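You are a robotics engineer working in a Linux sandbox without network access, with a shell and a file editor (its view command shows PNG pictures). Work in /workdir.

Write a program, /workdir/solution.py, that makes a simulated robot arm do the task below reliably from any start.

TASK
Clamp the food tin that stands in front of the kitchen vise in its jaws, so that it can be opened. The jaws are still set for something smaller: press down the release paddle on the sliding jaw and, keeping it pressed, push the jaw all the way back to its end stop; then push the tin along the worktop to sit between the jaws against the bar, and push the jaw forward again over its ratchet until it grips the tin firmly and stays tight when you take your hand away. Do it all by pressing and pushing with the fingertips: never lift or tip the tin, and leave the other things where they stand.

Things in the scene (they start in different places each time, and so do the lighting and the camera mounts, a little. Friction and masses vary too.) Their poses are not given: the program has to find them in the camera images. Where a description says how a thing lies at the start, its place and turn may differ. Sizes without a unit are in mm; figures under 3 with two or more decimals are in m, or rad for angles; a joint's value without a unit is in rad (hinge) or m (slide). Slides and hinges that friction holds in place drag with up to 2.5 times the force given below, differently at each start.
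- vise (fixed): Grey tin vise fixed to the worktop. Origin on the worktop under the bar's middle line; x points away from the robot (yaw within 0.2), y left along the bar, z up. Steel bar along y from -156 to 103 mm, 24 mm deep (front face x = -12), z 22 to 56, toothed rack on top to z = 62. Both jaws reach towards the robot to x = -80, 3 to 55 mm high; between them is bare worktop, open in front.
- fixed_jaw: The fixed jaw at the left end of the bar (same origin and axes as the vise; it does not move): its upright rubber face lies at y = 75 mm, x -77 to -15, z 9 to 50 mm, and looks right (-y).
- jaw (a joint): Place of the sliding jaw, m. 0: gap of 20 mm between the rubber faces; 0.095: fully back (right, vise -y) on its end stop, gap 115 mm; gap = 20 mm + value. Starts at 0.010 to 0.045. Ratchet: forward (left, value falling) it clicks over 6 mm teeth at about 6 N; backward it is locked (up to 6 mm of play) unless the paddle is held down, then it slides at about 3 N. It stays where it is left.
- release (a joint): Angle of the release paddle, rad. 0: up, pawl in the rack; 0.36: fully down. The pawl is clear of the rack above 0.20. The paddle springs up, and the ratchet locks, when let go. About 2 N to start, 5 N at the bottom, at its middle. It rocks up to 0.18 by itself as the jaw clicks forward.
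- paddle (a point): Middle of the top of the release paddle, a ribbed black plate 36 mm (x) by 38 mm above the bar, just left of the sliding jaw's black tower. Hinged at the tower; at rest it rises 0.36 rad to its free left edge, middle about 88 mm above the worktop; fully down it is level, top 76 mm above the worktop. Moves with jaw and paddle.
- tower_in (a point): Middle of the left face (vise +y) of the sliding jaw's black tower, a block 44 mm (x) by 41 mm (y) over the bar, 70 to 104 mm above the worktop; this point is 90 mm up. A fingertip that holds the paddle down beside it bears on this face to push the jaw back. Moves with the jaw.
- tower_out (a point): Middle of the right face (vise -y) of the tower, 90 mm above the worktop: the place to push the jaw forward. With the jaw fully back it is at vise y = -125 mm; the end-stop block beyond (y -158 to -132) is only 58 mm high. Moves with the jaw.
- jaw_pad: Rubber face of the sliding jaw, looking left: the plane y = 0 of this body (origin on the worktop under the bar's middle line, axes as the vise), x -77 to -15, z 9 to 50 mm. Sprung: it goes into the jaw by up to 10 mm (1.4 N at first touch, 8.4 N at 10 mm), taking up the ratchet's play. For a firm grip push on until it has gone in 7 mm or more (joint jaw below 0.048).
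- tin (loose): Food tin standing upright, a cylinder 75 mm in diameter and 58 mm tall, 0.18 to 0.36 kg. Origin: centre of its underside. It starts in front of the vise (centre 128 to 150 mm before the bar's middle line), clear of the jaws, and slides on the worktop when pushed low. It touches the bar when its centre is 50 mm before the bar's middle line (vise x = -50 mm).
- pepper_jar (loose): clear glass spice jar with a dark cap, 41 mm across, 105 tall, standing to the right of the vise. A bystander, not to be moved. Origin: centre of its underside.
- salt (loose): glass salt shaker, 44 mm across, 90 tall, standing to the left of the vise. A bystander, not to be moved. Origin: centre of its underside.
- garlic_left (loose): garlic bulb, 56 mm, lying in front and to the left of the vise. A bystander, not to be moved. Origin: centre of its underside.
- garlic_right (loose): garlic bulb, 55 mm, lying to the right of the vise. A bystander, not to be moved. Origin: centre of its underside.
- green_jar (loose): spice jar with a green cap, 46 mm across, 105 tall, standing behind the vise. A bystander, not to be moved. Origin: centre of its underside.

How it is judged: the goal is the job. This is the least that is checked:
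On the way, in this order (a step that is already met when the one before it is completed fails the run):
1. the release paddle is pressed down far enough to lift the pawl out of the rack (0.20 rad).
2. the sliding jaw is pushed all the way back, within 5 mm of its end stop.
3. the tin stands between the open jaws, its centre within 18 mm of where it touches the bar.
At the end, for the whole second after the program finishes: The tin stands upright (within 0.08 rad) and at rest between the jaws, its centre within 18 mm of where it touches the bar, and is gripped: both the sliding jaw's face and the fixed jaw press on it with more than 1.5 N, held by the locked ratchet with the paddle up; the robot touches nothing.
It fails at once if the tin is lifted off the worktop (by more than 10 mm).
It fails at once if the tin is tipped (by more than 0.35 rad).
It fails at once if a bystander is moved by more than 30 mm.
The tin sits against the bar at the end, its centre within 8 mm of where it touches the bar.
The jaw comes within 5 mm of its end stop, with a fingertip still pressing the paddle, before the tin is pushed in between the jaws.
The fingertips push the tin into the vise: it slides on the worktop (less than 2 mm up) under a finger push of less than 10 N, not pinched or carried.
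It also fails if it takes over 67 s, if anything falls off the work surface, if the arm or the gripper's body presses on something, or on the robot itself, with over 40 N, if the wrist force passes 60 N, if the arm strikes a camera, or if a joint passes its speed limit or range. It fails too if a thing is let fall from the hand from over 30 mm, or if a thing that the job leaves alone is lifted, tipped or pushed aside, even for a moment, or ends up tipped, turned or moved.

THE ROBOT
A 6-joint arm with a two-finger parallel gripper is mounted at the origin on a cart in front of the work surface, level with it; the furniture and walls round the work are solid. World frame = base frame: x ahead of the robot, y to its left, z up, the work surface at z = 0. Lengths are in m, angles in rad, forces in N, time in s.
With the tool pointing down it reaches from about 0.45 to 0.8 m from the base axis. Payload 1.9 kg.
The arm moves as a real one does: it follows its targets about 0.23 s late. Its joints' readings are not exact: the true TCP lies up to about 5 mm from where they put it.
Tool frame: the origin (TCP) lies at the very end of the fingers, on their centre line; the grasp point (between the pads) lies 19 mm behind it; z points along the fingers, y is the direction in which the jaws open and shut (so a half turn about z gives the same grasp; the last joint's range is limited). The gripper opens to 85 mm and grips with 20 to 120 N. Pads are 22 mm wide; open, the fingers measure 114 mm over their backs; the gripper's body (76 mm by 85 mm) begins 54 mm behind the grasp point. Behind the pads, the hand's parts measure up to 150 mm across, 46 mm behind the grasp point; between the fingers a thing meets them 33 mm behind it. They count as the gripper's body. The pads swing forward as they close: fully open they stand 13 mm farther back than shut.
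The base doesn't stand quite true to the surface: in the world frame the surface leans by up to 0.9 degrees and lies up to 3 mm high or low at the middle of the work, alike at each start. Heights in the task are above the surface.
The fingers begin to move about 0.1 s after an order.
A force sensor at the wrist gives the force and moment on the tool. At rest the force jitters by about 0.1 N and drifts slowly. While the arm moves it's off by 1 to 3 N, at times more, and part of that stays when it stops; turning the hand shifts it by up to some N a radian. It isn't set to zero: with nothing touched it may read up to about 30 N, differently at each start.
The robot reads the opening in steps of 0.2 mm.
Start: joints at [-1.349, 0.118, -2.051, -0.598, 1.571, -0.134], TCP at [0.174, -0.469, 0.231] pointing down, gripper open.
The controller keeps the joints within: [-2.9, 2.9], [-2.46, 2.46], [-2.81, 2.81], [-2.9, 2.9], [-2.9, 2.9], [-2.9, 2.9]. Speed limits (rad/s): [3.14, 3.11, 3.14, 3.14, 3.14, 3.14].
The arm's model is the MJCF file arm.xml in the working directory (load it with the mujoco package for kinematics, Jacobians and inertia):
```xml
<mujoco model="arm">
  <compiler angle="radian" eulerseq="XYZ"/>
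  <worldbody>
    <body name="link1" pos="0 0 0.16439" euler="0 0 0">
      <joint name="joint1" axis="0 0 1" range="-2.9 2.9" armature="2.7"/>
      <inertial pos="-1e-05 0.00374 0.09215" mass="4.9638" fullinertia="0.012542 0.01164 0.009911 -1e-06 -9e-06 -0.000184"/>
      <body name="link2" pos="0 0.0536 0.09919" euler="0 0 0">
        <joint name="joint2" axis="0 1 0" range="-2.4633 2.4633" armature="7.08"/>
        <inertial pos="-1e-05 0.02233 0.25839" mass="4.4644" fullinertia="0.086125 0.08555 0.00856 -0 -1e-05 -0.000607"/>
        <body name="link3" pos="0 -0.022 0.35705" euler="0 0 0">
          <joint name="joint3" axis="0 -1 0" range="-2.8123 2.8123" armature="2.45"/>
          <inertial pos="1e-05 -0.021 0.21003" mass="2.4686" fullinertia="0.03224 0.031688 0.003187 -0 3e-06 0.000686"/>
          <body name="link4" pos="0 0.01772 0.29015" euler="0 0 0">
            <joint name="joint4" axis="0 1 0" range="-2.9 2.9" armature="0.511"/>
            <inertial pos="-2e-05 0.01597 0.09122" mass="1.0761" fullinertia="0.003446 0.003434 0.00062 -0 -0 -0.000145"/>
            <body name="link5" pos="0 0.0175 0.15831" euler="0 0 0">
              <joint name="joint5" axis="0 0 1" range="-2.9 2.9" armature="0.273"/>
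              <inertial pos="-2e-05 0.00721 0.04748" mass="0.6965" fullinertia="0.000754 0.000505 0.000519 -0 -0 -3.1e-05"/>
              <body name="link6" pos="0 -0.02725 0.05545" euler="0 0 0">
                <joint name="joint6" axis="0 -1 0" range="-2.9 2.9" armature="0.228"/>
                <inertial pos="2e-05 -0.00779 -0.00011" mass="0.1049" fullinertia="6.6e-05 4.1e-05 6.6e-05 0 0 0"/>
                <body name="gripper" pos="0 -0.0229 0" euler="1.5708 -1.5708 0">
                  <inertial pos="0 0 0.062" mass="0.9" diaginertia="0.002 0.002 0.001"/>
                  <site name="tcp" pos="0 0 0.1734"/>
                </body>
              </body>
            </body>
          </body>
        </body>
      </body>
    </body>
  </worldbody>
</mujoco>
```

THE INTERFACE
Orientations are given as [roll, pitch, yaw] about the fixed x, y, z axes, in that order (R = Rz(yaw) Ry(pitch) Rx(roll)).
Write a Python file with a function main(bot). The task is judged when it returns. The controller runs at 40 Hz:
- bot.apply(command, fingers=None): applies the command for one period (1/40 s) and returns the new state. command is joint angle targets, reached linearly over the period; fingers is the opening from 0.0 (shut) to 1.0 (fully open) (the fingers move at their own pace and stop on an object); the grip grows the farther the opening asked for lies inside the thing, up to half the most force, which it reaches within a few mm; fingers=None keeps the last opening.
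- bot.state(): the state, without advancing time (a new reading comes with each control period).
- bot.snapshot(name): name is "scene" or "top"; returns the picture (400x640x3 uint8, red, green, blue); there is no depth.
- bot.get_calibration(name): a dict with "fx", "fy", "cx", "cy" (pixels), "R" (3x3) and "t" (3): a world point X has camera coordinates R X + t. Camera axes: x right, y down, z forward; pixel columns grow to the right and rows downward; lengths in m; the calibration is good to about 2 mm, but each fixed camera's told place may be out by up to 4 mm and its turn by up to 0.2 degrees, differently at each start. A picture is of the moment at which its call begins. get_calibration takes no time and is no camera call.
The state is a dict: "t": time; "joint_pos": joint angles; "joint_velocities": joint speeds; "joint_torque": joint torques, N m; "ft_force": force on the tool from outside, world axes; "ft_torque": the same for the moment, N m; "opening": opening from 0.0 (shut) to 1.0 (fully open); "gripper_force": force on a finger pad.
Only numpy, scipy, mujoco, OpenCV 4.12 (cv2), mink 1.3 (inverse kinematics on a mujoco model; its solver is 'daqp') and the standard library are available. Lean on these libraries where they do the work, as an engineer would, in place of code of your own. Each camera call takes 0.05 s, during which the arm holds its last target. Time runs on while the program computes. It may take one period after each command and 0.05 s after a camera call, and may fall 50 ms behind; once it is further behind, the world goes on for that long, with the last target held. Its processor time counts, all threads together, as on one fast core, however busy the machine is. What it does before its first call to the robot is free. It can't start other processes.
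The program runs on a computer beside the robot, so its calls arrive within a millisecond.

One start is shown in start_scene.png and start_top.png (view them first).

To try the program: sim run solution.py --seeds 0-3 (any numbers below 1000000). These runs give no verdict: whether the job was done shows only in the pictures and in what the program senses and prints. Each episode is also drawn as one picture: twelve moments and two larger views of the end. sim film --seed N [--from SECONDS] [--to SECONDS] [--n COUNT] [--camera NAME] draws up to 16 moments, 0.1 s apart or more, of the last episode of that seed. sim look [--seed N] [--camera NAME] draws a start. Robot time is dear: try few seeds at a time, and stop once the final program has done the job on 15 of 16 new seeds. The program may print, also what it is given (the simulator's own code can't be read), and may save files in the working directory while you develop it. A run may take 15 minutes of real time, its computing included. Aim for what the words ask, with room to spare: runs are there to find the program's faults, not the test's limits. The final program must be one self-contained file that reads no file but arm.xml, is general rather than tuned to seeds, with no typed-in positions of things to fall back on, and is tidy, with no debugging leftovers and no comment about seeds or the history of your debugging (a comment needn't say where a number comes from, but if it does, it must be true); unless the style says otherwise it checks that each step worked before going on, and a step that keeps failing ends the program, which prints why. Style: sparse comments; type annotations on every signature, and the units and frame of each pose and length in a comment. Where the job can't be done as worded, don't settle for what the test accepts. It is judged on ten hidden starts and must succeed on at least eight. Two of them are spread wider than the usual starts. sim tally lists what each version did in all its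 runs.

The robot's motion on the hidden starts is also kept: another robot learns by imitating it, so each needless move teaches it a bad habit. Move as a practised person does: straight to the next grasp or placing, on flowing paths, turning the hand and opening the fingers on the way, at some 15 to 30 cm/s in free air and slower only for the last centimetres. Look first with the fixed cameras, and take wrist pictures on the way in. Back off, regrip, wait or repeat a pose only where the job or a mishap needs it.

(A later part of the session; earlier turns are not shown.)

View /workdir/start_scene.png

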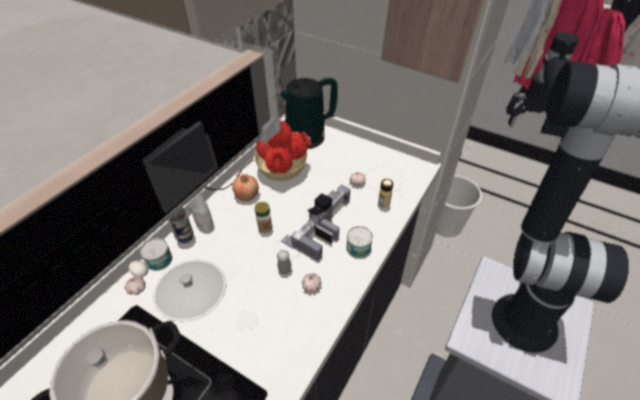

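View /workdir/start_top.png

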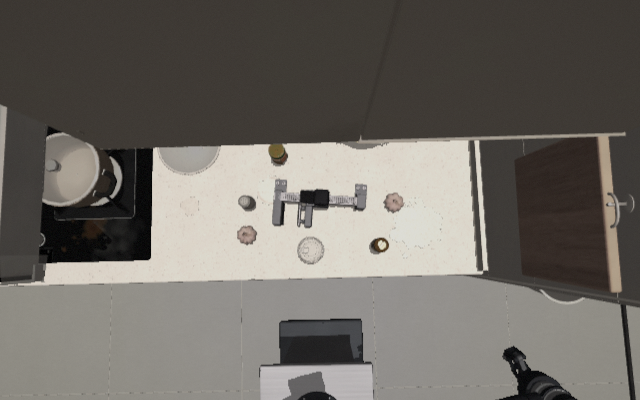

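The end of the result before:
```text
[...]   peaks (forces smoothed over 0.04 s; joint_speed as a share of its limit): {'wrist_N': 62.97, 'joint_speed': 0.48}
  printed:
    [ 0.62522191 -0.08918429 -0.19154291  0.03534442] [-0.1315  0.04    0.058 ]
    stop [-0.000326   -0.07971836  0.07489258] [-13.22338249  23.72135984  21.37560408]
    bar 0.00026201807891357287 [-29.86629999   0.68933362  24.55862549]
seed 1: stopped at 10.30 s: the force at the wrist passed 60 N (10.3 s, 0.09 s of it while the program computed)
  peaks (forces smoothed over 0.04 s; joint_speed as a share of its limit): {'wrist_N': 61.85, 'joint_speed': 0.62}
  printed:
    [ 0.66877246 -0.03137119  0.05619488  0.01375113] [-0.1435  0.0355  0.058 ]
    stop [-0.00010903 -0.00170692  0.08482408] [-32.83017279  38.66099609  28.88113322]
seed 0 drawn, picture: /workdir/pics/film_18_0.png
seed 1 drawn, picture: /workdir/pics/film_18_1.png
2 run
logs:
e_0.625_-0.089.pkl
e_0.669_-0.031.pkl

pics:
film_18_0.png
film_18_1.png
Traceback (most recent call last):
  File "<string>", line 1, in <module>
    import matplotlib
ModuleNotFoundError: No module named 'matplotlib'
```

```bash
cd /workdir; cat > show.py <<'E'
import pickle,sys,numpy as np
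np.set_printoptions(precision=1,suppress=True,linewidth=200,floatmode='fixed')
L=pickle.load(open(sys.argv[1],'rb'))[0]; n=int(sys.argv[2]); tags=sys.argv[3:]
for l in L[::n]:
    if not tags or l[0] in tags: print(l[0],f'{l[1]:.2f}',l[2]*1000,l[3]*1000,l[4]-L[0][4],round(l[6]['opening'],2))
E
python show.py logs/e_0.625_-0.089.pkl 3; python show.py logs/e_0.669_-0.031.pkl 3 press slide fly2
```

View /workdir/pics/film_18_0.png

```text
fly1 0.15 [-370.4 -457.9  230.8] [-370.6 -458.2  230.8] [0.0 0.0 0.0] 1.0
fly1 0.23 [-367.9 -454.8  230.6] [-370.6 -458.2  230.8] [ 0.3 -0.0 -0.1] 1.0
fly1 0.30 [-363.0 -448.7  230.2] [-370.6 -458.2  230.9] [-0.4 -0.4 -0.1] 0.9
fly1 0.38 [-355.5 -439.5  229.5] [-369.2 -457.1  231.5] [-0.7 -0.4  0.6] 0.78
fly1 0.45 [-345.7 -427.3  228.7] [-365.8 -453.3  231.5] [-0.2 -0.7  0.6] 0.65
fly1 0.53 [-333.3 -412.0  227.6] [-360.3 -446.1  230.6] [-0.5 -0.6 -0.7] 0.51
fly1 0.60 [-320.1 -395.7  226.3] [-352.4 -436.3  229.6] [-0.8 -0.8  0.1] 0.38
fly1 0.68 [-307.0 -379.4  225.1] [-342.4 -424.3  228.8] [-1.1 -0.3  0.4] 0.24
fly1 0.75 [-293.8 -363.1  223.7] [-331.0 -410.6  227.8] [-0.8 -1.0  0.7] 0.1
fly1 0.82 [-280.6 -346.8  222.3] [-318.7 -395.7  226.8] [-0.4 -0.7  0.1] 0.03
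fly1 0.90 [-267.5 -330.5  220.9] [-305.9 -380.2  225.6] [-0.0 -0.7 -0.0] 0.03
fly1 0.97 [-254.3 -314.2  219.4] [-293.0 -364.4  224.3] [-0.2 -0.6 -0.3] 0.03
fly1 1.05 [-241.1 -297.9  217.8] [-279.9 -348.3  222.9] [ 0.5 -0.2  0.2] 0.03
fly1 1.12 [-228.0 -281.6  216.1] [-266.9 -332.2  222.0] [ 0.6  0.1 -0.2] 0.03
fly1 1.20 [-214.8 -265.3  214.3] [-253.6 -316.1  221.9] [ 1.5  0.6 -0.2] 0.03
fly1 1.27 [-201.7 -249.0  212.5] [-240.5 -299.9  220.9] [ 1.0 -0.5  0.3] 0.03
fly1 1.35 [-188.6 -232.8  210.5] [-228.3 -283.0  218.1] [ 1.2  0.1 -0.6] 0.03
fly1 1.43 [-175.4 -216.5  208.4] [-216.1 -266.0  215.0] [ 1.7 -0.3 -1.1] 0.03
fly1 1.50 [-162.3 -200.3  206.1] [-203.2 -249.8  213.0] [ 1.9  0.3 -0.1] 0.03
fly1 1.57 [-149.2 -184.1  203.6] [-190.0 -233.8  211.2] [ 1.8 -0.2  0.0] 0.03
fly1 1.65 [-136.1 -167.9  201.0] [-176.9 -217.7  209.2] [2.3 0.2 0.8] 0.03
fly1 1.73 [-123.1 -151.7  198.1] [-163.9 -201.5  207.0] [ 2.7  0.1 -0.2] 0.03
fly1 1.80 [-110.0 -135.5  195.0] [-150.8 -185.4  204.6] [ 2.2 -0.4 -0.1] 0.03
fly1 1.88 [ -97.0 -119.4  191.5] [-137.8 -169.3  202.0] [ 3.0 -0.8  0.2] 0.03
fly1 1.95 [ -84.0 -103.4  187.6] [-124.7 -153.2  199.2] [ 4.0 -0.6 -0.1] 0.03
fly1 2.02 [-71.1 -87.4 183.2] [-111.7 -137.2  196.1] [ 3.6 -0.5 -0.2] 0.03
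fly1 2.10 [-58.3 -71.5 178.1] [ -98.7 -121.2  192.6] [ 3.3 -1.0  0.7] 0.03
fly1 2.17 [-45.7 -55.9 172.2] [ -85.8 -105.2  188.8] [ 2.8 -1.1  0.2] 0.03
fly1 2.25 [-33.3 -40.5 165.0] [-72.8 -89.3 184.4] [ 3.9 -0.9  0.7] 0.03
fly1 2.33 [-21.3 -25.7 156.1] [-60.0 -73.6 179.3] [ 3.8 -0.5  0.5] 0.03
fly1 2.40 [-11.4 -13.5 145.6] [-47.3 -58.0 173.2] [ 3.9 -1.0 -0.1] 0.03
fly1 2.48 [ -4.8  -5.3 134.7] [-35.2 -43.1 165.9] [ 3.6 -0.8  0.1] 0.03
fly1 2.55 [ -1.4  -1.1 124.7] [-24.4 -29.6 157.1] [ 4.2 -0.8  0.2] 0.03
fly1 2.62 [ -0.2   0.4 117.2] [-15.8 -18.6 147.2] [ 4.6 -1.0  0.1] 0.03
fly1 2.70 [ -0.0   0.6 113.0] [-10.0 -10.6 137.2] [ 4.2 -0.1 -0.5] 0.03
fly1 2.77 [  0.0   0.7 112.0] [ -6.5  -5.4 128.3] [ 4.4 -0.6 -1.0] 0.03
fly1 2.85 [  0.0   0.7 112.0] [ -4.3  -2.5 121.6] [ 4.1 -1.3 -0.2] 0.03
fly1 2.92 [  0.0   0.7 112.0] [ -2.7  -1.1 117.5] [ 4.5 -1.0 -0.4] 0.03
fly1 3.00 [  0.0   0.7 112.0] [ -1.6  -0.5 115.4] [ 4.0 -1.6 -0.0] 0.03
fly1 3.08 [  0.0   0.7 112.0] [ -0.8  -0.2 114.3] [ 4.1 -1.0  0.0] 0.03
fly1 3.15 [  0.0   0.7 112.0] [ -0.4   0.1 113.7] [ 4.1 -1.2 -0.3] 0.03
fly1 3.23 [  0.0   0.7 112.0] [ -0.2   0.2 113.2] [ 4.1 -1.3  0.1] 0.03
fly1 3.30 [  0.0   0.7 112.0] [ -0.1   0.3 112.8] [ 4.0 -1.1  0.0] 0.03
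press 3.38 [  0.0   0.7 111.0] [ -0.0   0.4 112.6] [ 3.8 -1.3  0.1] 0.03
press 3.45 [  0.0   0.7 109.5] [  0.0   0.5 112.3] [ 3.9 -1.1  0.1] 0.03
press 3.52 [  0.0   0.7 108.0] [  0.2   0.5 111.8] [ 4.1 -1.0 -0.0] 0.03
press 3.60 [  0.0   0.7 106.5] [  0.5   0.6 111.0] [ 3.6 -1.1 -0.1] 0.03
press 3.67 [  0.0   0.7 105.0] [  0.8   0.6 110.0] [ 3.8 -1.0  0.0] 0.03
press 3.75 [  0.0   0.7 103.5] [  1.1   0.6 108.9] [ 4.0 -1.0 -0.2] 0.03
press 3.83 [  0.0   0.7 102.0] [  1.5   0.6 107.8] [ 3.9 -1.2  0.2] 0.03
press 3.90 [  0.0   0.7 100.5] [  1.5   0.6 106.4] [ 4.1 -1.4 -0.0] 0.03
press 3.98 [ 0.0  0.7 99.0] [  1.0   0.6 104.4] [ 4.0 -1.2  0.2] 0.03
press 4.05 [ 0.0  0.7 97.5] [  0.6   0.6 102.5] [ 4.0 -1.1 -0.0] 0.03
press 4.12 [ 0.0  0.7 96.0] [  0.4   0.6 100.8] [ 4.0 -1.3  0.1] 0.03
press 4.20 [ 0.0  0.7 94.5] [ 0.3  0.6 99.2] [ 4.1 -1.1  0.4] 0.03
press 4.28 [ 0.0  0.7 93.0] [ 0.2  0.6 97.7] [ 4.2 -1.1  0.4] 0.03
press 4.35 [ 0.0  0.7 91.5] [ 0.2  0.6 96.1] [ 4.0 -1.4  0.1] 0.03
press 4.42 [ 0.0  0.7 90.0] [ 0.1  0.6 94.6] [ 3.8 -1.1  0.1] 0.03
press 4.50 [ 0.0  0.7 88.5] [ 0.1  0.6 93.1] [ 4.1 -1.0  0.2] 0.03
press 4.58 [ 0.0  0.7 87.0] [ 0.0  0.7 91.5] [ 3.9 -1.0  0.0] 0.03
press 4.65 [ 0.0  0.7 85.5] [ 0.0  0.6 90.0] [ 4.1 -0.9  0.1] 0.03
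press 4.72 [ 0.0  0.7 84.0] [ 0.0  0.6 88.5] [ 4.1 -1.0  0.2] 0.03
press 4.80 [ 0.0  0.7 82.5] [ 0.3  1.0 87.3] [2.7 1.5 2.8] 0.03
press 4.88 [ 0.0  0.7 81.0] [ 0.3  1.2 86.0] [3.2 2.0 3.4] 0.03
press 4.95 [ 0.0  0.7 79.5] [ 0.4  1.3 84.6] [4.1 1.6 2.7] 0.03
press 5.03 [ 0.0  0.7 78.0] [ 0.3  1.2 82.9] [4.1 0.3 2.6] 0.03
press 5.10 [ 0.0  0.7 76.5] [ 0.2  1.3 81.3] [4.0 1.0 2.8] 0.03
press 5.17 [ 0.0  0.7 75.0] [ 0.2  1.3 79.7] [3.9 0.7 3.3] 0.03
press 5.25 [ 0.0  0.7 73.5] [ 0.2  1.3 78.2] [4.0 1.0 3.6] 0.03
press 5.33 [ 0.0  0.7 72.0] [ 0.1  1.3 76.7] [4.1 2.0 3.6] 0.03
press 5.40 [ 0.0  0.7 70.5] [ 0.1  1.3 75.2] [3.7 2.6 3.7] 0.03
press 5.47 [ 0.0  0.7 69.0] [ 0.1  1.3 73.7] [3.8 2.8 4.4] 0.03
press 5.55 [ 0.0  0.7 67.5] [ 0.3  1.4 72.4] [ 0.7  4.6 12.9] 0.03
press 5.62 [ 0.0  0.7 67.5] [ 0.9  1.3 72.0] [-9.6  4.3 22.6] 0.03
press 5.70 [ 0.0  0.7 67.5] [ 1.2  1.3 71.7] [-15.8   4.1  30.3] 0.03
press 5.78 [ 0.0  0.7 67.5] [ 1.4  1.3 71.6] [-19.0   4.0  34.6] 0.03
press 5.85 [ 0.0  0.7 67.5] [ 1.5  1.3 71.5] [-21.0   3.9  36.3] 0.03
press 5.92 [ 0.0  0.7 67.5] [ 1.6  1.3 71.5] [-22.0   4.1  37.7] 0.03
press 6.00 [ 0.0  0.7 67.5] [ 1.6  1.3 71.4] [-22.5   4.1  38.4] 0.03
press 6.08 [ 0.0  0.7 67.5] [ 1.7  1.3 71.5] [-23.1   3.9  38.7] 0.03
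slide 6.15 [ 0.0 -0.6 67.7] [ 1.7  1.3 71.4] [-23.1   3.9  38.6] 0.03
slide 6.22 [ 0.0 -4.3 68.5] [ 1.7  1.3 71.4] [-23.4   3.9  38.7] 0.03
slide 6.30 [ 0.0 -8.1 69.2] [ 1.6  1.3 71.4] [-23.0   3.9  39.2] 0.03
slide 6.38 [  0.0 -11.8  70.0] [ 1.6  0.9 71.4] [-22.6   4.7  39.5] 0.03
slide 6.45 [  0.0 -15.6  70.7] [ 1.6 -1.2 71.3] [-23.8   4.6  40.9] 0.03
slide 6.53 [  0.0 -19.3  71.5] [ 1.7 -4.3 71.3] [-24.7   4.0  40.4] 0.03
slide 6.60 [  0.0 -23.1  72.2] [ 1.6 -7.8 71.5] [-22.6   4.2  35.1] 0.03
slide 6.67 [  0.0 -26.8  73.0] [  1.4 -11.4  71.6] [-18.5   4.5  31.1] 0.03
slide 6.75 [  0.0 -30.6  73.7] [  1.1 -15.1  71.7] [-14.9   4.6  26.1] 0.03
slide 6.83 [  0.0 -34.3  74.5] [  0.9 -18.8  71.9] [-11.1   4.6  21.2] 0.03
slide 6.90 [  0.0 -38.1  75.2] [  0.6 -22.6  72.0] [-8.2  4.3 17.1] 0.03
slide 6.97 [  0.0 -41.8  75.9] [  0.4 -26.3  72.1] [-4.1  4.7 11.8] 0.03
slide 7.05 [  0.0 -45.6  76.1] [  0.1 -30.0  72.3] [0.5 4.4 7.1] 0.03
slide 7.12 [  0.0 -49.3  76.0] [ -0.0 -33.9  72.5] [3.8 3.4 5.1] 0.03
slide 7.20 [  0.0 -53.1  75.8] [ -0.2 -37.8  72.8] [4.3 4.2 5.1] 0.03
slide 7.28 [  0.0 -56.8  75.7] [ -0.4 -42.1  73.2] [4.0 4.3 5.6] 0.03
slide 7.35 [  0.0 -60.6  75.6] [ -0.4 -46.1  73.6] [4.3 5.1 7.0] 0.03
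slide 7.42 [  0.0 -61.7  75.6] [ -0.5 -49.9  73.6] [4.7 4.8 6.4] 0.03
slide 7.50 [  0.0 -62.8  75.5] [ -0.6 -53.2  73.6] [6.1 4.4 6.6] 0.03
slide 7.58 [  0.0 -64.0  75.5] [ -0.7 -55.8  73.6] [7.1 4.6 6.3] 0.03
slide 7.65 [  0.0 -65.1  75.4] [ -0.8 -57.7  73.6] [6.2 4.2 6.5] 0.03
slide 7.72 [  0.0 -66.2  75.4] [ -0.8 -59.2  73.6] [6.7 4.4 6.3] 0.03
slide 7.80 [  0.0 -67.3  75.3] [ -0.9 -60.6  73.6] [6.4 4.8 6.5] 0.03
slide 7.88 [  0.0 -68.5  75.3] [ -0.9 -61.8  73.6] [6.2 4.8 6.3] 0.03
slide 7.95 [  0.0 -69.6  75.2] [ -0.8 -63.0  73.8] [5.3 4.6 6.5] 0.03
slide 8.03 [  0.0 -70.7  75.2] [ -0.9 -64.2  73.8] [5.2 4.3 6.4] 0.03
slide 8.10 [  0.0 -71.8  75.1] [ -0.8 -65.3  73.8] [5.0 4.9 6.7] 0.03
slide 8.18 [  0.0 -73.0  75.1] [ -0.9 -66.4  73.9] [5.2 4.7 6.5] 0.03
slide 8.25 [  0.0 -74.1  75.1] [ -0.8 -67.6  73.9] [4.8 4.2 6.7] 0.03
slide 8.32 [  0.0 -75.2  75.0] [ -0.9 -68.7  74.0] [4.7 4.0 6.6] 0.03
slide 8.40 [  0.0 -76.3  75.0] [ -0.9 -69.8  74.0] [4.4 4.3 6.6] 0.03
slide 8.47 [  0.0 -77.5  74.9] [ -0.9 -70.9  74.1] [4.1 4.4 6.7] 0.03
slide 8.55 [  0.0 -78.6  74.9] [ -0.8 -72.1  74.1] [3.8 4.5 6.3] 0.03
slide 8.62 [  0.0 -79.7  74.8] [ -0.9 -73.2  74.2] [3.9 4.2 6.3] 0.03
slide 8.70 [  0.0 -80.8  74.8] [ -0.8 -74.3  74.3] [3.6 4.4 6.5] 0.03
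slide 8.78 [  0.0 -82.0  74.7] [ -0.8 -75.4  74.4] [4.1 4.9 6.7] 0.03
slide 8.85 [  0.0 -83.1  74.7] [ -0.7 -76.5  74.5] [3.2 4.8 6.8] 0.03
slide 8.93 [  0.0 -84.2  74.7] [ -0.6 -77.6  74.7] [3.1 5.0 7.6] 0.03
slide 9.00 [  0.0 -85.3  74.7] [ -0.5 -78.7  74.8] [3.1 5.0 7.7] 0.03
slide 9.07 [  0.0 -86.5  74.8] [ -0.4 -79.6  74.9] [2.3 9.2 8.1] 0.03
slide 9.15 [  0.0 -87.6  74.9] [ -0.4 -79.6  74.9] [ 0.0 11.3 11.0] 0.03
slide 9.22 [  0.0 -88.7  75.3] [ -0.4 -79.6  74.9] [-2.4 14.2 13.4] 0.03
slide 9.30 [  0.0 -89.1  75.4] [ -0.4 -79.7  74.9] [-4.9 17.5 16.6] 0.03
slide 9.38 [  0.0 -89.1  75.4] [ -0.3 -79.7  74.9] [-6.5 20.1 18.9] 0.03
slide 9.45 [  0.0 -89.1  75.4] [ -0.3 -79.7  74.9] [-8.0 21.4 20.0] 0.03
slide 9.53 [  0.0 -89.1  75.4] [ -0.3 -79.7  74.9] [-8.5 22.0 20.7] 0.03
slide 9.60 [  0.0 -89.1  75.4] [ -0.3 -79.7  74.9] [-9.0 22.3 21.4] 0.03
slide 9.68 [  0.0 -89.1  75.4] [ -0.3 -79.7  74.9] [-9.4 22.3 21.6] 0.03
slide 9.75 [  0.0 -89.1  75.4] [ -0.3 -79.7  74.9] [-9.6 22.4 21.7] 0.03
slide 9.82 [  0.0 -89.1  75.4] [ -0.3 -79.7  74.9] [-9.2 22.5 21.5] 0.03
fly2 9.90 [ -0.0 -88.6  78.0] [ -0.3 -79.7  74.9] [-9.4 22.7 21.7] 0.03
fly2 9.97 [ -0.6 -87.2  84.4] [  0.2 -79.7  75.2] [21.6 18.4 -4.2] 0.1
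fly2 10.05 [ -2.7 -84.0  94.1] [  0.6 -79.6  75.8] [25.1 18.3 -5.6] 0.23
fly2 10.12 [ -8.4 -78.0 106.0] [ -0.9 -79.5  77.5] [ 14.2  13.5 -12.7] 0.3
fly2 10.20 [-19.2 -68.5 117.3] [ -3.6 -79.4  82.5] [  7.7   9.4 -10.3] 0.3
fly2 10.28 [-34.3 -56.5 125.5] [ -7.3 -79.1  91.7] [ 4.2 -0.3 -1.8] 0.3
fly2 10.35 [-50.7 -44.2 130.0] [-13.4 -76.1 103.4] [ 4.4 -2.4 -0.1] 0.3
fly2 10.43 [-67.6 -32.0 131.8] [-23.3 -68.0 113.3] [ 4.1 -1.0  1.1] 0.3
fly2 10.50 [-84.7 -19.8 131.6] [-37.4 -57.4 119.4] [ 3.0 -0.9  1.0] 0.3
fly2 10.57 [-101.9   -7.9  129.7] [-52.4 -45.9 123.6] [ 1.8 -0.8  1.0] 0.3
fly2 10.65 [-119.0    3.9  126.4] [-68.1 -34.0 126.0] [ 1.6 -0.6  1.2] 0.3
fly2 10.72 [-135.8   15.4  121.6] [-84.5 -22.0 126.3] [ 0.6 -0.6  0.6] 0.3
fly2 10.80 [-152.3   26.6  115.0] [-101.2  -10.1  124.8] [-1.8 -1.6  0.6] 0.3
fly2 10.88 [-167.7   37.1  105.4] [-117.8    1.7  121.6] [-2.2 -1.0  0.4] 0.3
fly2 10.95 [-180.4   45.8   91.2] [-134.1   13.1  116.6] [-2.1 -1.1  0.5] 0.3
fly2 11.03 [-187.8   50.9   72.6] [-149.4   24.0  109.6] [-3.6 -1.5  1.4] 0.3
fly2 11.10 [-190.4   52.6   55.1] [-162.1   33.4  100.5] [-4.5 -2.0  0.8] 0.3
fly2 11.18 [-191.1   53.1   41.1] [-172.3   40.5   86.8] [-6.4 -1.3  0.2] 0.3
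fly2 11.25 [-191.2   53.2   30.8] [-179.9   45.2   71.1] [-5.4 -1.4  0.2] 0.3
fly2 11.32 [-191.3   53.2   24.1] [-184.8   47.9   56.2] [-6.2 -2.4 -0.1] 0.3
fly2 11.40 [-191.3   53.2   20.9] [-187.9   49.5   43.6] [-5.3 -2.5 -0.4] 0.3
fly2 11.47 [-191.3   53.2   20.0] [-189.8   50.3   34.0] [-5.2 -2.3 -1.3] 0.3
fly2 11.55 [-191.3   53.2   20.0] [-190.9   50.7   27.5] [-5.3 -2.1 -0.2] 0.3
fly2 11.62 [-191.3   53.2   20.0] [-191.3   51.0   23.8] [-5.6 -2.6  0.2] 0.3
fly2 11.70 [-191.3   53.2   20.0] [-191.2   51.5   22.2] [-5.4 -2.6 -0.1] 0.3
fly2 11.78 [-191.3   53.2   20.0] [-190.9   52.1   21.6] [-5.1 -2.4  0.3] 0.3
fly2 11.85 [-191.3   53.2   20.0] [-190.8   52.5   21.3] [-5.4 -2.6  0.3] 0.3
fly2 11.93 [-191.3   53.2   20.0] [-190.9   52.8   21.0] [-5.4 -2.6  0.3] 0.3
fly2 12.00 [-191.3   53.2   20.0] [-191.0   53.0   20.7] [-5.2 -2.4  0.2] 0.3
push 12.18 [-190.0   52.9   20.0] [-191.1   53.2   20.3] [-5.2 -2.6  0.1] 0.3
push 12.25 [-186.4   52.1   20.0] [-191.2   53.3   20.2] [-5.2 -2.3  0.2] 0.3
push 12.32 [-182.7   51.3   20.0] [-191.2   53.3   20.1] [-5.9 -2.3 -0.1] 0.3
push 12.40 [-179.1   50.5   20.0] [-189.6   53.3   20.1] [-6.1 -2.3  0.1] 0.3
push 12.47 [-175.4   49.7   20.0] [-186.7   53.5   20.0] [-5.9 -2.2  0.5] 0.3
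push 12.55 [-171.7   48.9   20.0] [-183.0   53.3   20.1] [-5.6 -2.0  0.5] 0.3
push 12.62 [-168.1   48.1   20.0] [-179.3   52.4   20.1] [-5.5 -2.3  0.2] 0.3
push 12.70 [-164.4   47.3   20.0] [-175.7   51.2   20.0] [-6.3 -2.5  0.9] 0.3
push 12.78 [-160.7   46.5   20.0] [-172.0   49.9   20.0] [-6.6 -2.2  0.5] 0.3
push 12.85 [-157.1   45.7   20.0] [-168.3   48.7   20.0] [-6.7 -2.1  0.4] 0.3
push 12.93 [-153.4   44.8   20.0] [-164.6   47.6   19.9] [-6.3 -2.3  0.2] 0.3
push 13.00 [-149.8   44.0   20.0] [-160.9   46.7   19.9] [-6.1 -2.4  0.2] 0.3
push 13.07 [-146.1   43.2   20.0] [-157.2   45.7   19.9] [-5.9 -2.0 -0.2] 0.3
push 13.15 [-142.4   42.4   20.0] [-153.5   44.9   19.9] [-5.8 -2.3 -0.2] 0.3
push 13.22 [-138.8   41.6   20.0] [-149.9   44.0   19.9] [-6.3 -2.5 -0.3] 0.3
push 13.30 [-135.1   40.8   20.0] [-146.2   43.2   19.9] [-5.9 -2.4 -1.0] 0.3
push 13.38 [-131.5   40.0   20.0] [-142.5   42.4   19.9] [-6.0 -1.9 -0.8] 0.3
push 13.45 [-127.8   39.2   20.0] [-138.8   41.6   19.9] [-6.4 -1.9 -0.1] 0.3
push 13.53 [-124.1   38.4   20.0] [-135.2   40.8   19.9] [-6.2 -2.1 -0.6] 0.3
push 13.60 [-120.5   37.6   20.0] [-131.5   40.0   19.9] [-6.3 -2.3 -0.9] 0.3
push 13.68 [-116.8   36.8   20.0] [-127.8   39.2   19.9] [-6.0 -2.0 -0.5] 0.3
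push 13.75 [-113.1   35.9   20.0] [-124.2   38.4   19.9] [-6.4 -2.1 -0.5] 0.3
push 13.82 [-109.5   35.1   20.0] [-120.5   37.6   19.9] [-6.4 -2.3 -0.6] 0.3
push 13.90 [-105.8   34.3   20.0] [-116.8   36.7   19.9] [-6.4 -2.5 -0.4] 0.3
push 13.97 [-105.2   34.2   20.0] [-113.2   35.9   19.9] [-6.6 -2.3  0.2] 0.3
push 14.05 [-104.6   34.1   20.0] [-109.9   35.2   20.0] [-6.2 -2.0 -0.6] 0.3
push 14.12 [-104.1   33.9   20.0] [-107.7   34.7   20.0] [-6.0 -2.1 -0.6] 0.3
push 14.20 [-103.5   33.8   20.0] [-106.3   34.4   20.0] [-6.0 -2.1 -0.3] 0.3
push 14.28 [-102.9   33.7   20.0] [-105.3   34.2   20.0] [-6.1 -2.3 -0.2] 0.3
push 14.35 [-102.3   33.6   20.0] [-104.5   34.0   20.0] [-6.1 -2.3 -0.2] 0.3
push 14.43 [-101.7   33.4   20.0] [-103.7   33.9   20.0] [-6.1 -2.3 -0.5] 0.3
push 14.50 [-101.1   33.3   20.0] [-103.1   33.7   20.0] [-6.2 -2.0 -0.3] 0.3
push 14.57 [-100.5   33.2   20.0] [-102.4   33.6   20.0] [-6.1 -2.3 -0.2] 0.3
push 14.65 [-100.0   33.0   20.0] [-101.8   33.4   20.0] [-6.2 -2.3 -0.5] 0.3
push 14.72 [-99.4  32.9  20.0] [-101.2   33.3   20.0] [-6.2 -2.3 -0.5] 0.3
push 14.80 [-98.8  32.8  20.0] [-100.6   33.2   20.0] [-6.2 -2.3 -0.5] 0.3
push 14.88 [-98.2  32.6  20.0] [-100.0   33.0   20.0] [-6.1 -2.3 -0.6] 0.3
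push 14.95 [-97.6  32.5  20.0] [-99.4  32.9  20.0] [-6.2 -2.3 -0.7] 0.3
push 15.03 [-97.0  32.4  20.0] [-98.8  32.8  20.0] [-6.2 -2.4 -0.6] 0.3
push 15.10 [-96.4  32.3  20.0] [-98.2  32.6  20.0] [-6.0 -1.9 -0.5] 0.3
push 15.18 [-95.9  32.1  20.0] [-97.6  32.5  20.0] [-6.2 -2.1 -0.4] 0.3
push 15.25 [-95.3  32.0  20.0] [-97.1  32.4  20.0] [-6.1 -2.1 -0.4] 0.3
push 15.32 [-94.7  31.9  20.0] [-96.5  32.2  20.0] [-6.2 -2.2 -0.7] 0.3
push 15.40 [-94.1  31.7  20.0] [-95.9  32.1  20.0] [-6.2 -2.3 -0.6] 0.3
push 15.47 [-93.5  31.6  20.0] [-95.7  32.1  19.8] [-14.2  -1.8   5.6] 0.3
push 15.55 [-93.5  31.6  20.0] [-95.5  32.1  19.7] [-21.8  -2.3  12.0] 0.3
push 15.62 [-93.5  31.6  20.0] [-95.5  32.1  19.7] [-26.7  -1.2  16.5] 0.3
push 15.70 [-93.5  31.6  20.0] [-95.4  32.1  19.6] [-30.7  -1.6  20.3] 0.3
push 15.78 [-93.5  31.6  20.0] [-95.4  32.1  19.6] [-32.8  -1.6  22.0] 0.3
push 15.85 [-93.5  31.6  20.0] [-95.4  32.1  19.6] [-34.0  -1.5  23.6] 0.3
push 15.93 [-93.5  31.6  20.0] [-95.4  32.1  19.6] [-34.6  -1.7  23.9] 0.3
push 16.00 [-93.5  31.6  20.0] [-95.4  32.1  19.6] [-34.8  -1.7  24.5] 0.3
fly3 16.07 [-93.9  31.7  20.0] [-95.3  32.1  19.6] [-35.4  -1.7  24.9] 0.3
fly3 16.15 [-97.7  32.5  20.6] [-95.3  32.1  19.6] [-35.3  -1.8  24.7] 0.3
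press 3.69 [  0.0  22.2 110.5] [ -0.1  22.0 112.5] [-1.3 -0.9  0.1] 0.03
press 3.77 [  0.0  22.2 109.0] [  0.0  22.1 112.2] [-1.4 -0.6 -0.1] 0.03
press 3.84 [  0.0  22.2 107.5] [  0.2  22.1 111.6] [-1.4 -0.8  0.2] 0.03
press 3.92 [  0.0  22.2 106.0] [  0.5  22.1 110.7] [-1.5 -0.5  0.1] 0.03
press 3.99 [  0.0  22.2 104.5] [  0.8  22.1 109.6] [-1.5 -0.7  0.1] 0.03
press 4.07 [  0.0  22.2 103.0] [  1.1  22.0 108.5] [-1.0 -0.5  0.2] 0.03
press 4.14 [  0.0  22.2 101.5] [  1.5  22.0 107.4] [-1.1 -0.5  0.4] 0.03
press 4.22 [  0.0  22.2 100.0] [  1.4  22.0 105.9] [-1.3 -1.1  0.3] 0.03
press 4.29 [ 0.0 22.2 98.5] [  0.9  22.1 103.9] [-1.3 -0.6  0.2] 0.03
press 4.37 [ 0.0 22.2 97.0] [  0.5  22.2 102.0] [-1.2 -1.0  0.5] 0.03
press 4.44 [ 0.0 22.2 95.5] [  0.4  22.2 100.3] [-1.3 -1.0  0.3] 0.03
press 4.52 [ 0.0 22.2 94.0] [ 0.3 22.2 98.7] [-1.0 -0.8  0.2] 0.03
press 4.59 [ 0.0 22.2 92.5] [ 0.2 22.2 97.2] [-1.3 -0.8  0.1] 0.03
press 4.67 [ 0.0 22.2 91.0] [ 0.1 22.2 95.6] [-1.3 -1.0  0.1] 0.03
press 4.74 [ 0.0 22.2 89.5] [ 0.1 22.2 94.1] [-0.9 -0.9  0.1] 0.03
press 4.82 [ 0.0 22.2 88.0] [ 0.1 22.2 92.6] [-1.2 -0.5  0.0] 0.03
press 4.89 [ 0.0 22.2 86.5] [ 0.1 22.2 91.0] [-1.2 -0.6  0.2] 0.03
press 4.97 [ 0.0 22.2 85.5] [ 0.4 22.5 90.1] [-2.5  0.9  2.8] 0.03
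press 5.04 [ 0.0 22.2 85.5] [ 0.6 22.7 88.9] [-2.9  4.2  7.2] 0.03
press 5.12 [ 0.0 22.2 85.5] [ 0.4 22.9 87.6] [-0.3  0.1  1.9] 0.03
press 5.19 [ 0.0 22.2 85.5] [ 0.5 23.0 86.9] [-1.3  4.3  6.0] 0.03
press 5.27 [ 0.0 22.2 85.5] [ 0.6 23.1 86.7] [-2.3  4.8  6.5] 0.03
press 5.34 [ 0.0 22.2 85.5] [ 0.7 23.1 86.7] [-2.8  5.1  6.8] 0.03
press 5.42 [ 0.0 22.2 85.5] [ 0.7 23.1 86.6] [-3.1  5.5  7.1] 0.03
press 5.49 [ 0.0 22.2 85.5] [ 0.7 23.1 86.6] [-3.2  5.6  7.1] 0.03
slide 5.57 [ 0.0 19.7 85.5] [ 0.7 23.2 86.6] [-3.4  5.3  7.4] 0.03
slide 5.64 [ 0.0 16.0 85.6] [ 0.7 23.2 86.5] [-3.4  5.4  7.2] 0.03
slide 5.72 [ 0.0 12.2 85.6] [ 0.7 23.2 86.5] [-3.4  5.9  7.9] 0.03
slide 5.79 [ 0.0  8.5 85.7] [ 0.7 23.1 86.4] [-3.4  8.0  9.0] 0.03
slide 5.87 [ 0.0  4.7 85.9] [ 0.7 22.5 86.3] [-2.3 11.0 10.6] 0.03
slide 5.94 [ 0.0  1.0 86.1] [ 0.5 20.0 86.2] [-1.0 10.5 10.6] 0.03
slide 6.02 [ 0.0 -2.8 86.3] [-0.0 15.8 85.7] [-1.1  0.2  1.0] 0.03
slide 6.09 [ 0.0 -6.5 86.0] [-0.4 10.4 85.1] [-1.4  0.0  1.7] 0.03
slide 6.17 [  0.0 -10.3  85.6] [-0.4  4.7 85.2] [-1.2 -0.4  1.8] 0.03
slide 6.24 [  0.0 -14.0  85.2] [-0.5 -0.8 85.0] [-1.8 -1.4  0.7] 0.03
slide 6.32 [  0.0 -15.3  85.0] [-0.3 -1.3 84.9] [-17.1  22.8  14.9] 0.03
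slide 6.39 [  0.0 -15.3  85.0] [-0.2 -1.5 84.9] [-23.9  30.3  21.0] 0.03
slide 6.47 [  0.0 -15.3  85.0] [-0.2 -1.6 84.9] [-28.8  34.4  24.9] 0.03
slide 6.54 [  0.0 -15.3  85.0] [-0.1 -1.6 84.9] [-31.2  36.2  26.8] 0.03
slide 6.62 [  0.0 -15.3  85.0] [-0.1 -1.7 84.8] [-32.7  37.2  28.1] 0.03
slide 6.69 [  0.0 -15.3  85.0] [-0.1 -1.7 84.8] [-33.0  37.8  28.6] 0.03
slide 6.77 [  0.0 -15.3  85.0] [-0.1 -1.7 84.8] [-33.6  37.9  28.9] 0.03
slide 6.84 [  0.0 -15.3  85.0] [-0.1 -1.7 84.8] [-33.9  38.0  28.8] 0.03
fly2 6.92 [ -0.0 -14.8  87.6] [-0.1 -1.7 84.8] [-33.9  38.2  28.9] 0.03
fly2 6.99 [ -0.6 -13.6  94.0] [ 0.8 -1.6 85.4] [21.9 28.7 -9.7] 0.1
fly2 7.07 [ -3.0 -11.2 104.0] [ 1.9 -1.5 86.2] [ 28.0  28.9 -13.6] 0.23
fly2 7.14 [ -9.7  -7.4 116.1] [ 0.7 -1.4 86.7] [ 20.1  26.3 -20.3] 0.3
fly2 7.22 [-23.0  -2.1 127.5] [-2.7 -1.4 90.6] [  8.5  18.8 -18.9] 0.3
fly2 7.29 [-41.6   4.0 134.8] [-7.6 -2.9 99.7] [-1.0 -2.4 -2.6] 0.3
fly2 7.37 [-61.6   9.8 137.7] [-14.8  -4.5 112.9] [-0.5 -1.4  1.5] 0.3
fly2 7.44 [-81.9  15.2 137.6] [-28.1  -1.6 122.1] [-0.1 -0.4  1.2] 0.3
fly2 7.52 [-102.1   20.3  135.4] [-44.4   1.9 128.1] [ 0.0 -0.3  0.8] 0.3
fly2 7.59 [-122.1   25.1  131.3] [-62.4   5.8 131.3] [ 0.1 -0.4  0.2] 0.3
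fly2 7.67 [-141.8   29.7  125.5] [-81.3  10.5 131.9] [ 0.7 -1.0  0.4] 0.3
fly2 7.74 [-160.8   34.2  117.8] [-100.7   15.5  130.2] [1.0 0.4 2.0] 0.3
fly2 7.82 [-178.3   38.3  107.1] [-120.0   20.4  126.3] [0.8 2.2 2.1] 0.3
fly2 7.89 [-192.4   41.5   91.9] [-139.0   25.1  120.4] [1.8 2.8 0.2] 0.3
fly2 7.97 [-200.4   43.4   72.9] [-156.7   29.4  111.9] [2.6 3.7 0.8] 0.3
fly2 8.04 [-203.2   44.0   55.3] [-171.5   33.1  101.6] [1.0 4.1 0.4] 0.3
fly2 8.12 [-203.9   44.2   41.3] [-182.8   35.8   87.7] [1.8 4.6 0.8] 0.3
fly2 8.19 [-204.1   44.2   30.9] [-191.0   37.8   71.6] [ 1.6  5.4 -0.6] 0.3
fly2 8.27 [-204.1   44.2   24.2] [-196.4   39.0   56.5] [ 1.6  4.6 -0.5] 0.3
fly2 8.34 [-204.1   44.2   20.9] [-199.7   39.7   43.8] [ 2.1  4.2 -0.5] 0.3
fly2 8.42 [-204.1   44.2   20.0] [-201.7   40.1   34.1] [2.3 4.7 0.2] 0.3
fly2 8.49 [-204.1   44.2   20.0] [-202.9   40.4   27.5] [ 2.6  4.9 -0.7] 0.3
fly2 8.57 [-204.1   44.2   20.0] [-203.4   40.7   23.8] [ 2.0  4.7 -0.4] 0.3
fly2 8.64 [-204.1   44.2   20.0] [-203.5   41.4   22.2] [2.0 4.7 0.1] 0.3
fly2 8.72 [-204.1   44.2   20.0] [-203.6   42.1   21.6] [ 2.1  4.8 -0.1] 0.3
fly2 8.79 [-204.1   44.2   20.0] [-203.6   42.7   21.2] [2.3 5.0 0.1] 0.3
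fly2 8.87 [-204.1   44.2   20.0] [-203.7   43.2   20.9] [2.0 4.7 0.4] 0.3
fly2 8.94 [-204.1   44.2   20.0] [-203.7   43.6   20.7] [2.0 4.6 0.2] 0.3
```

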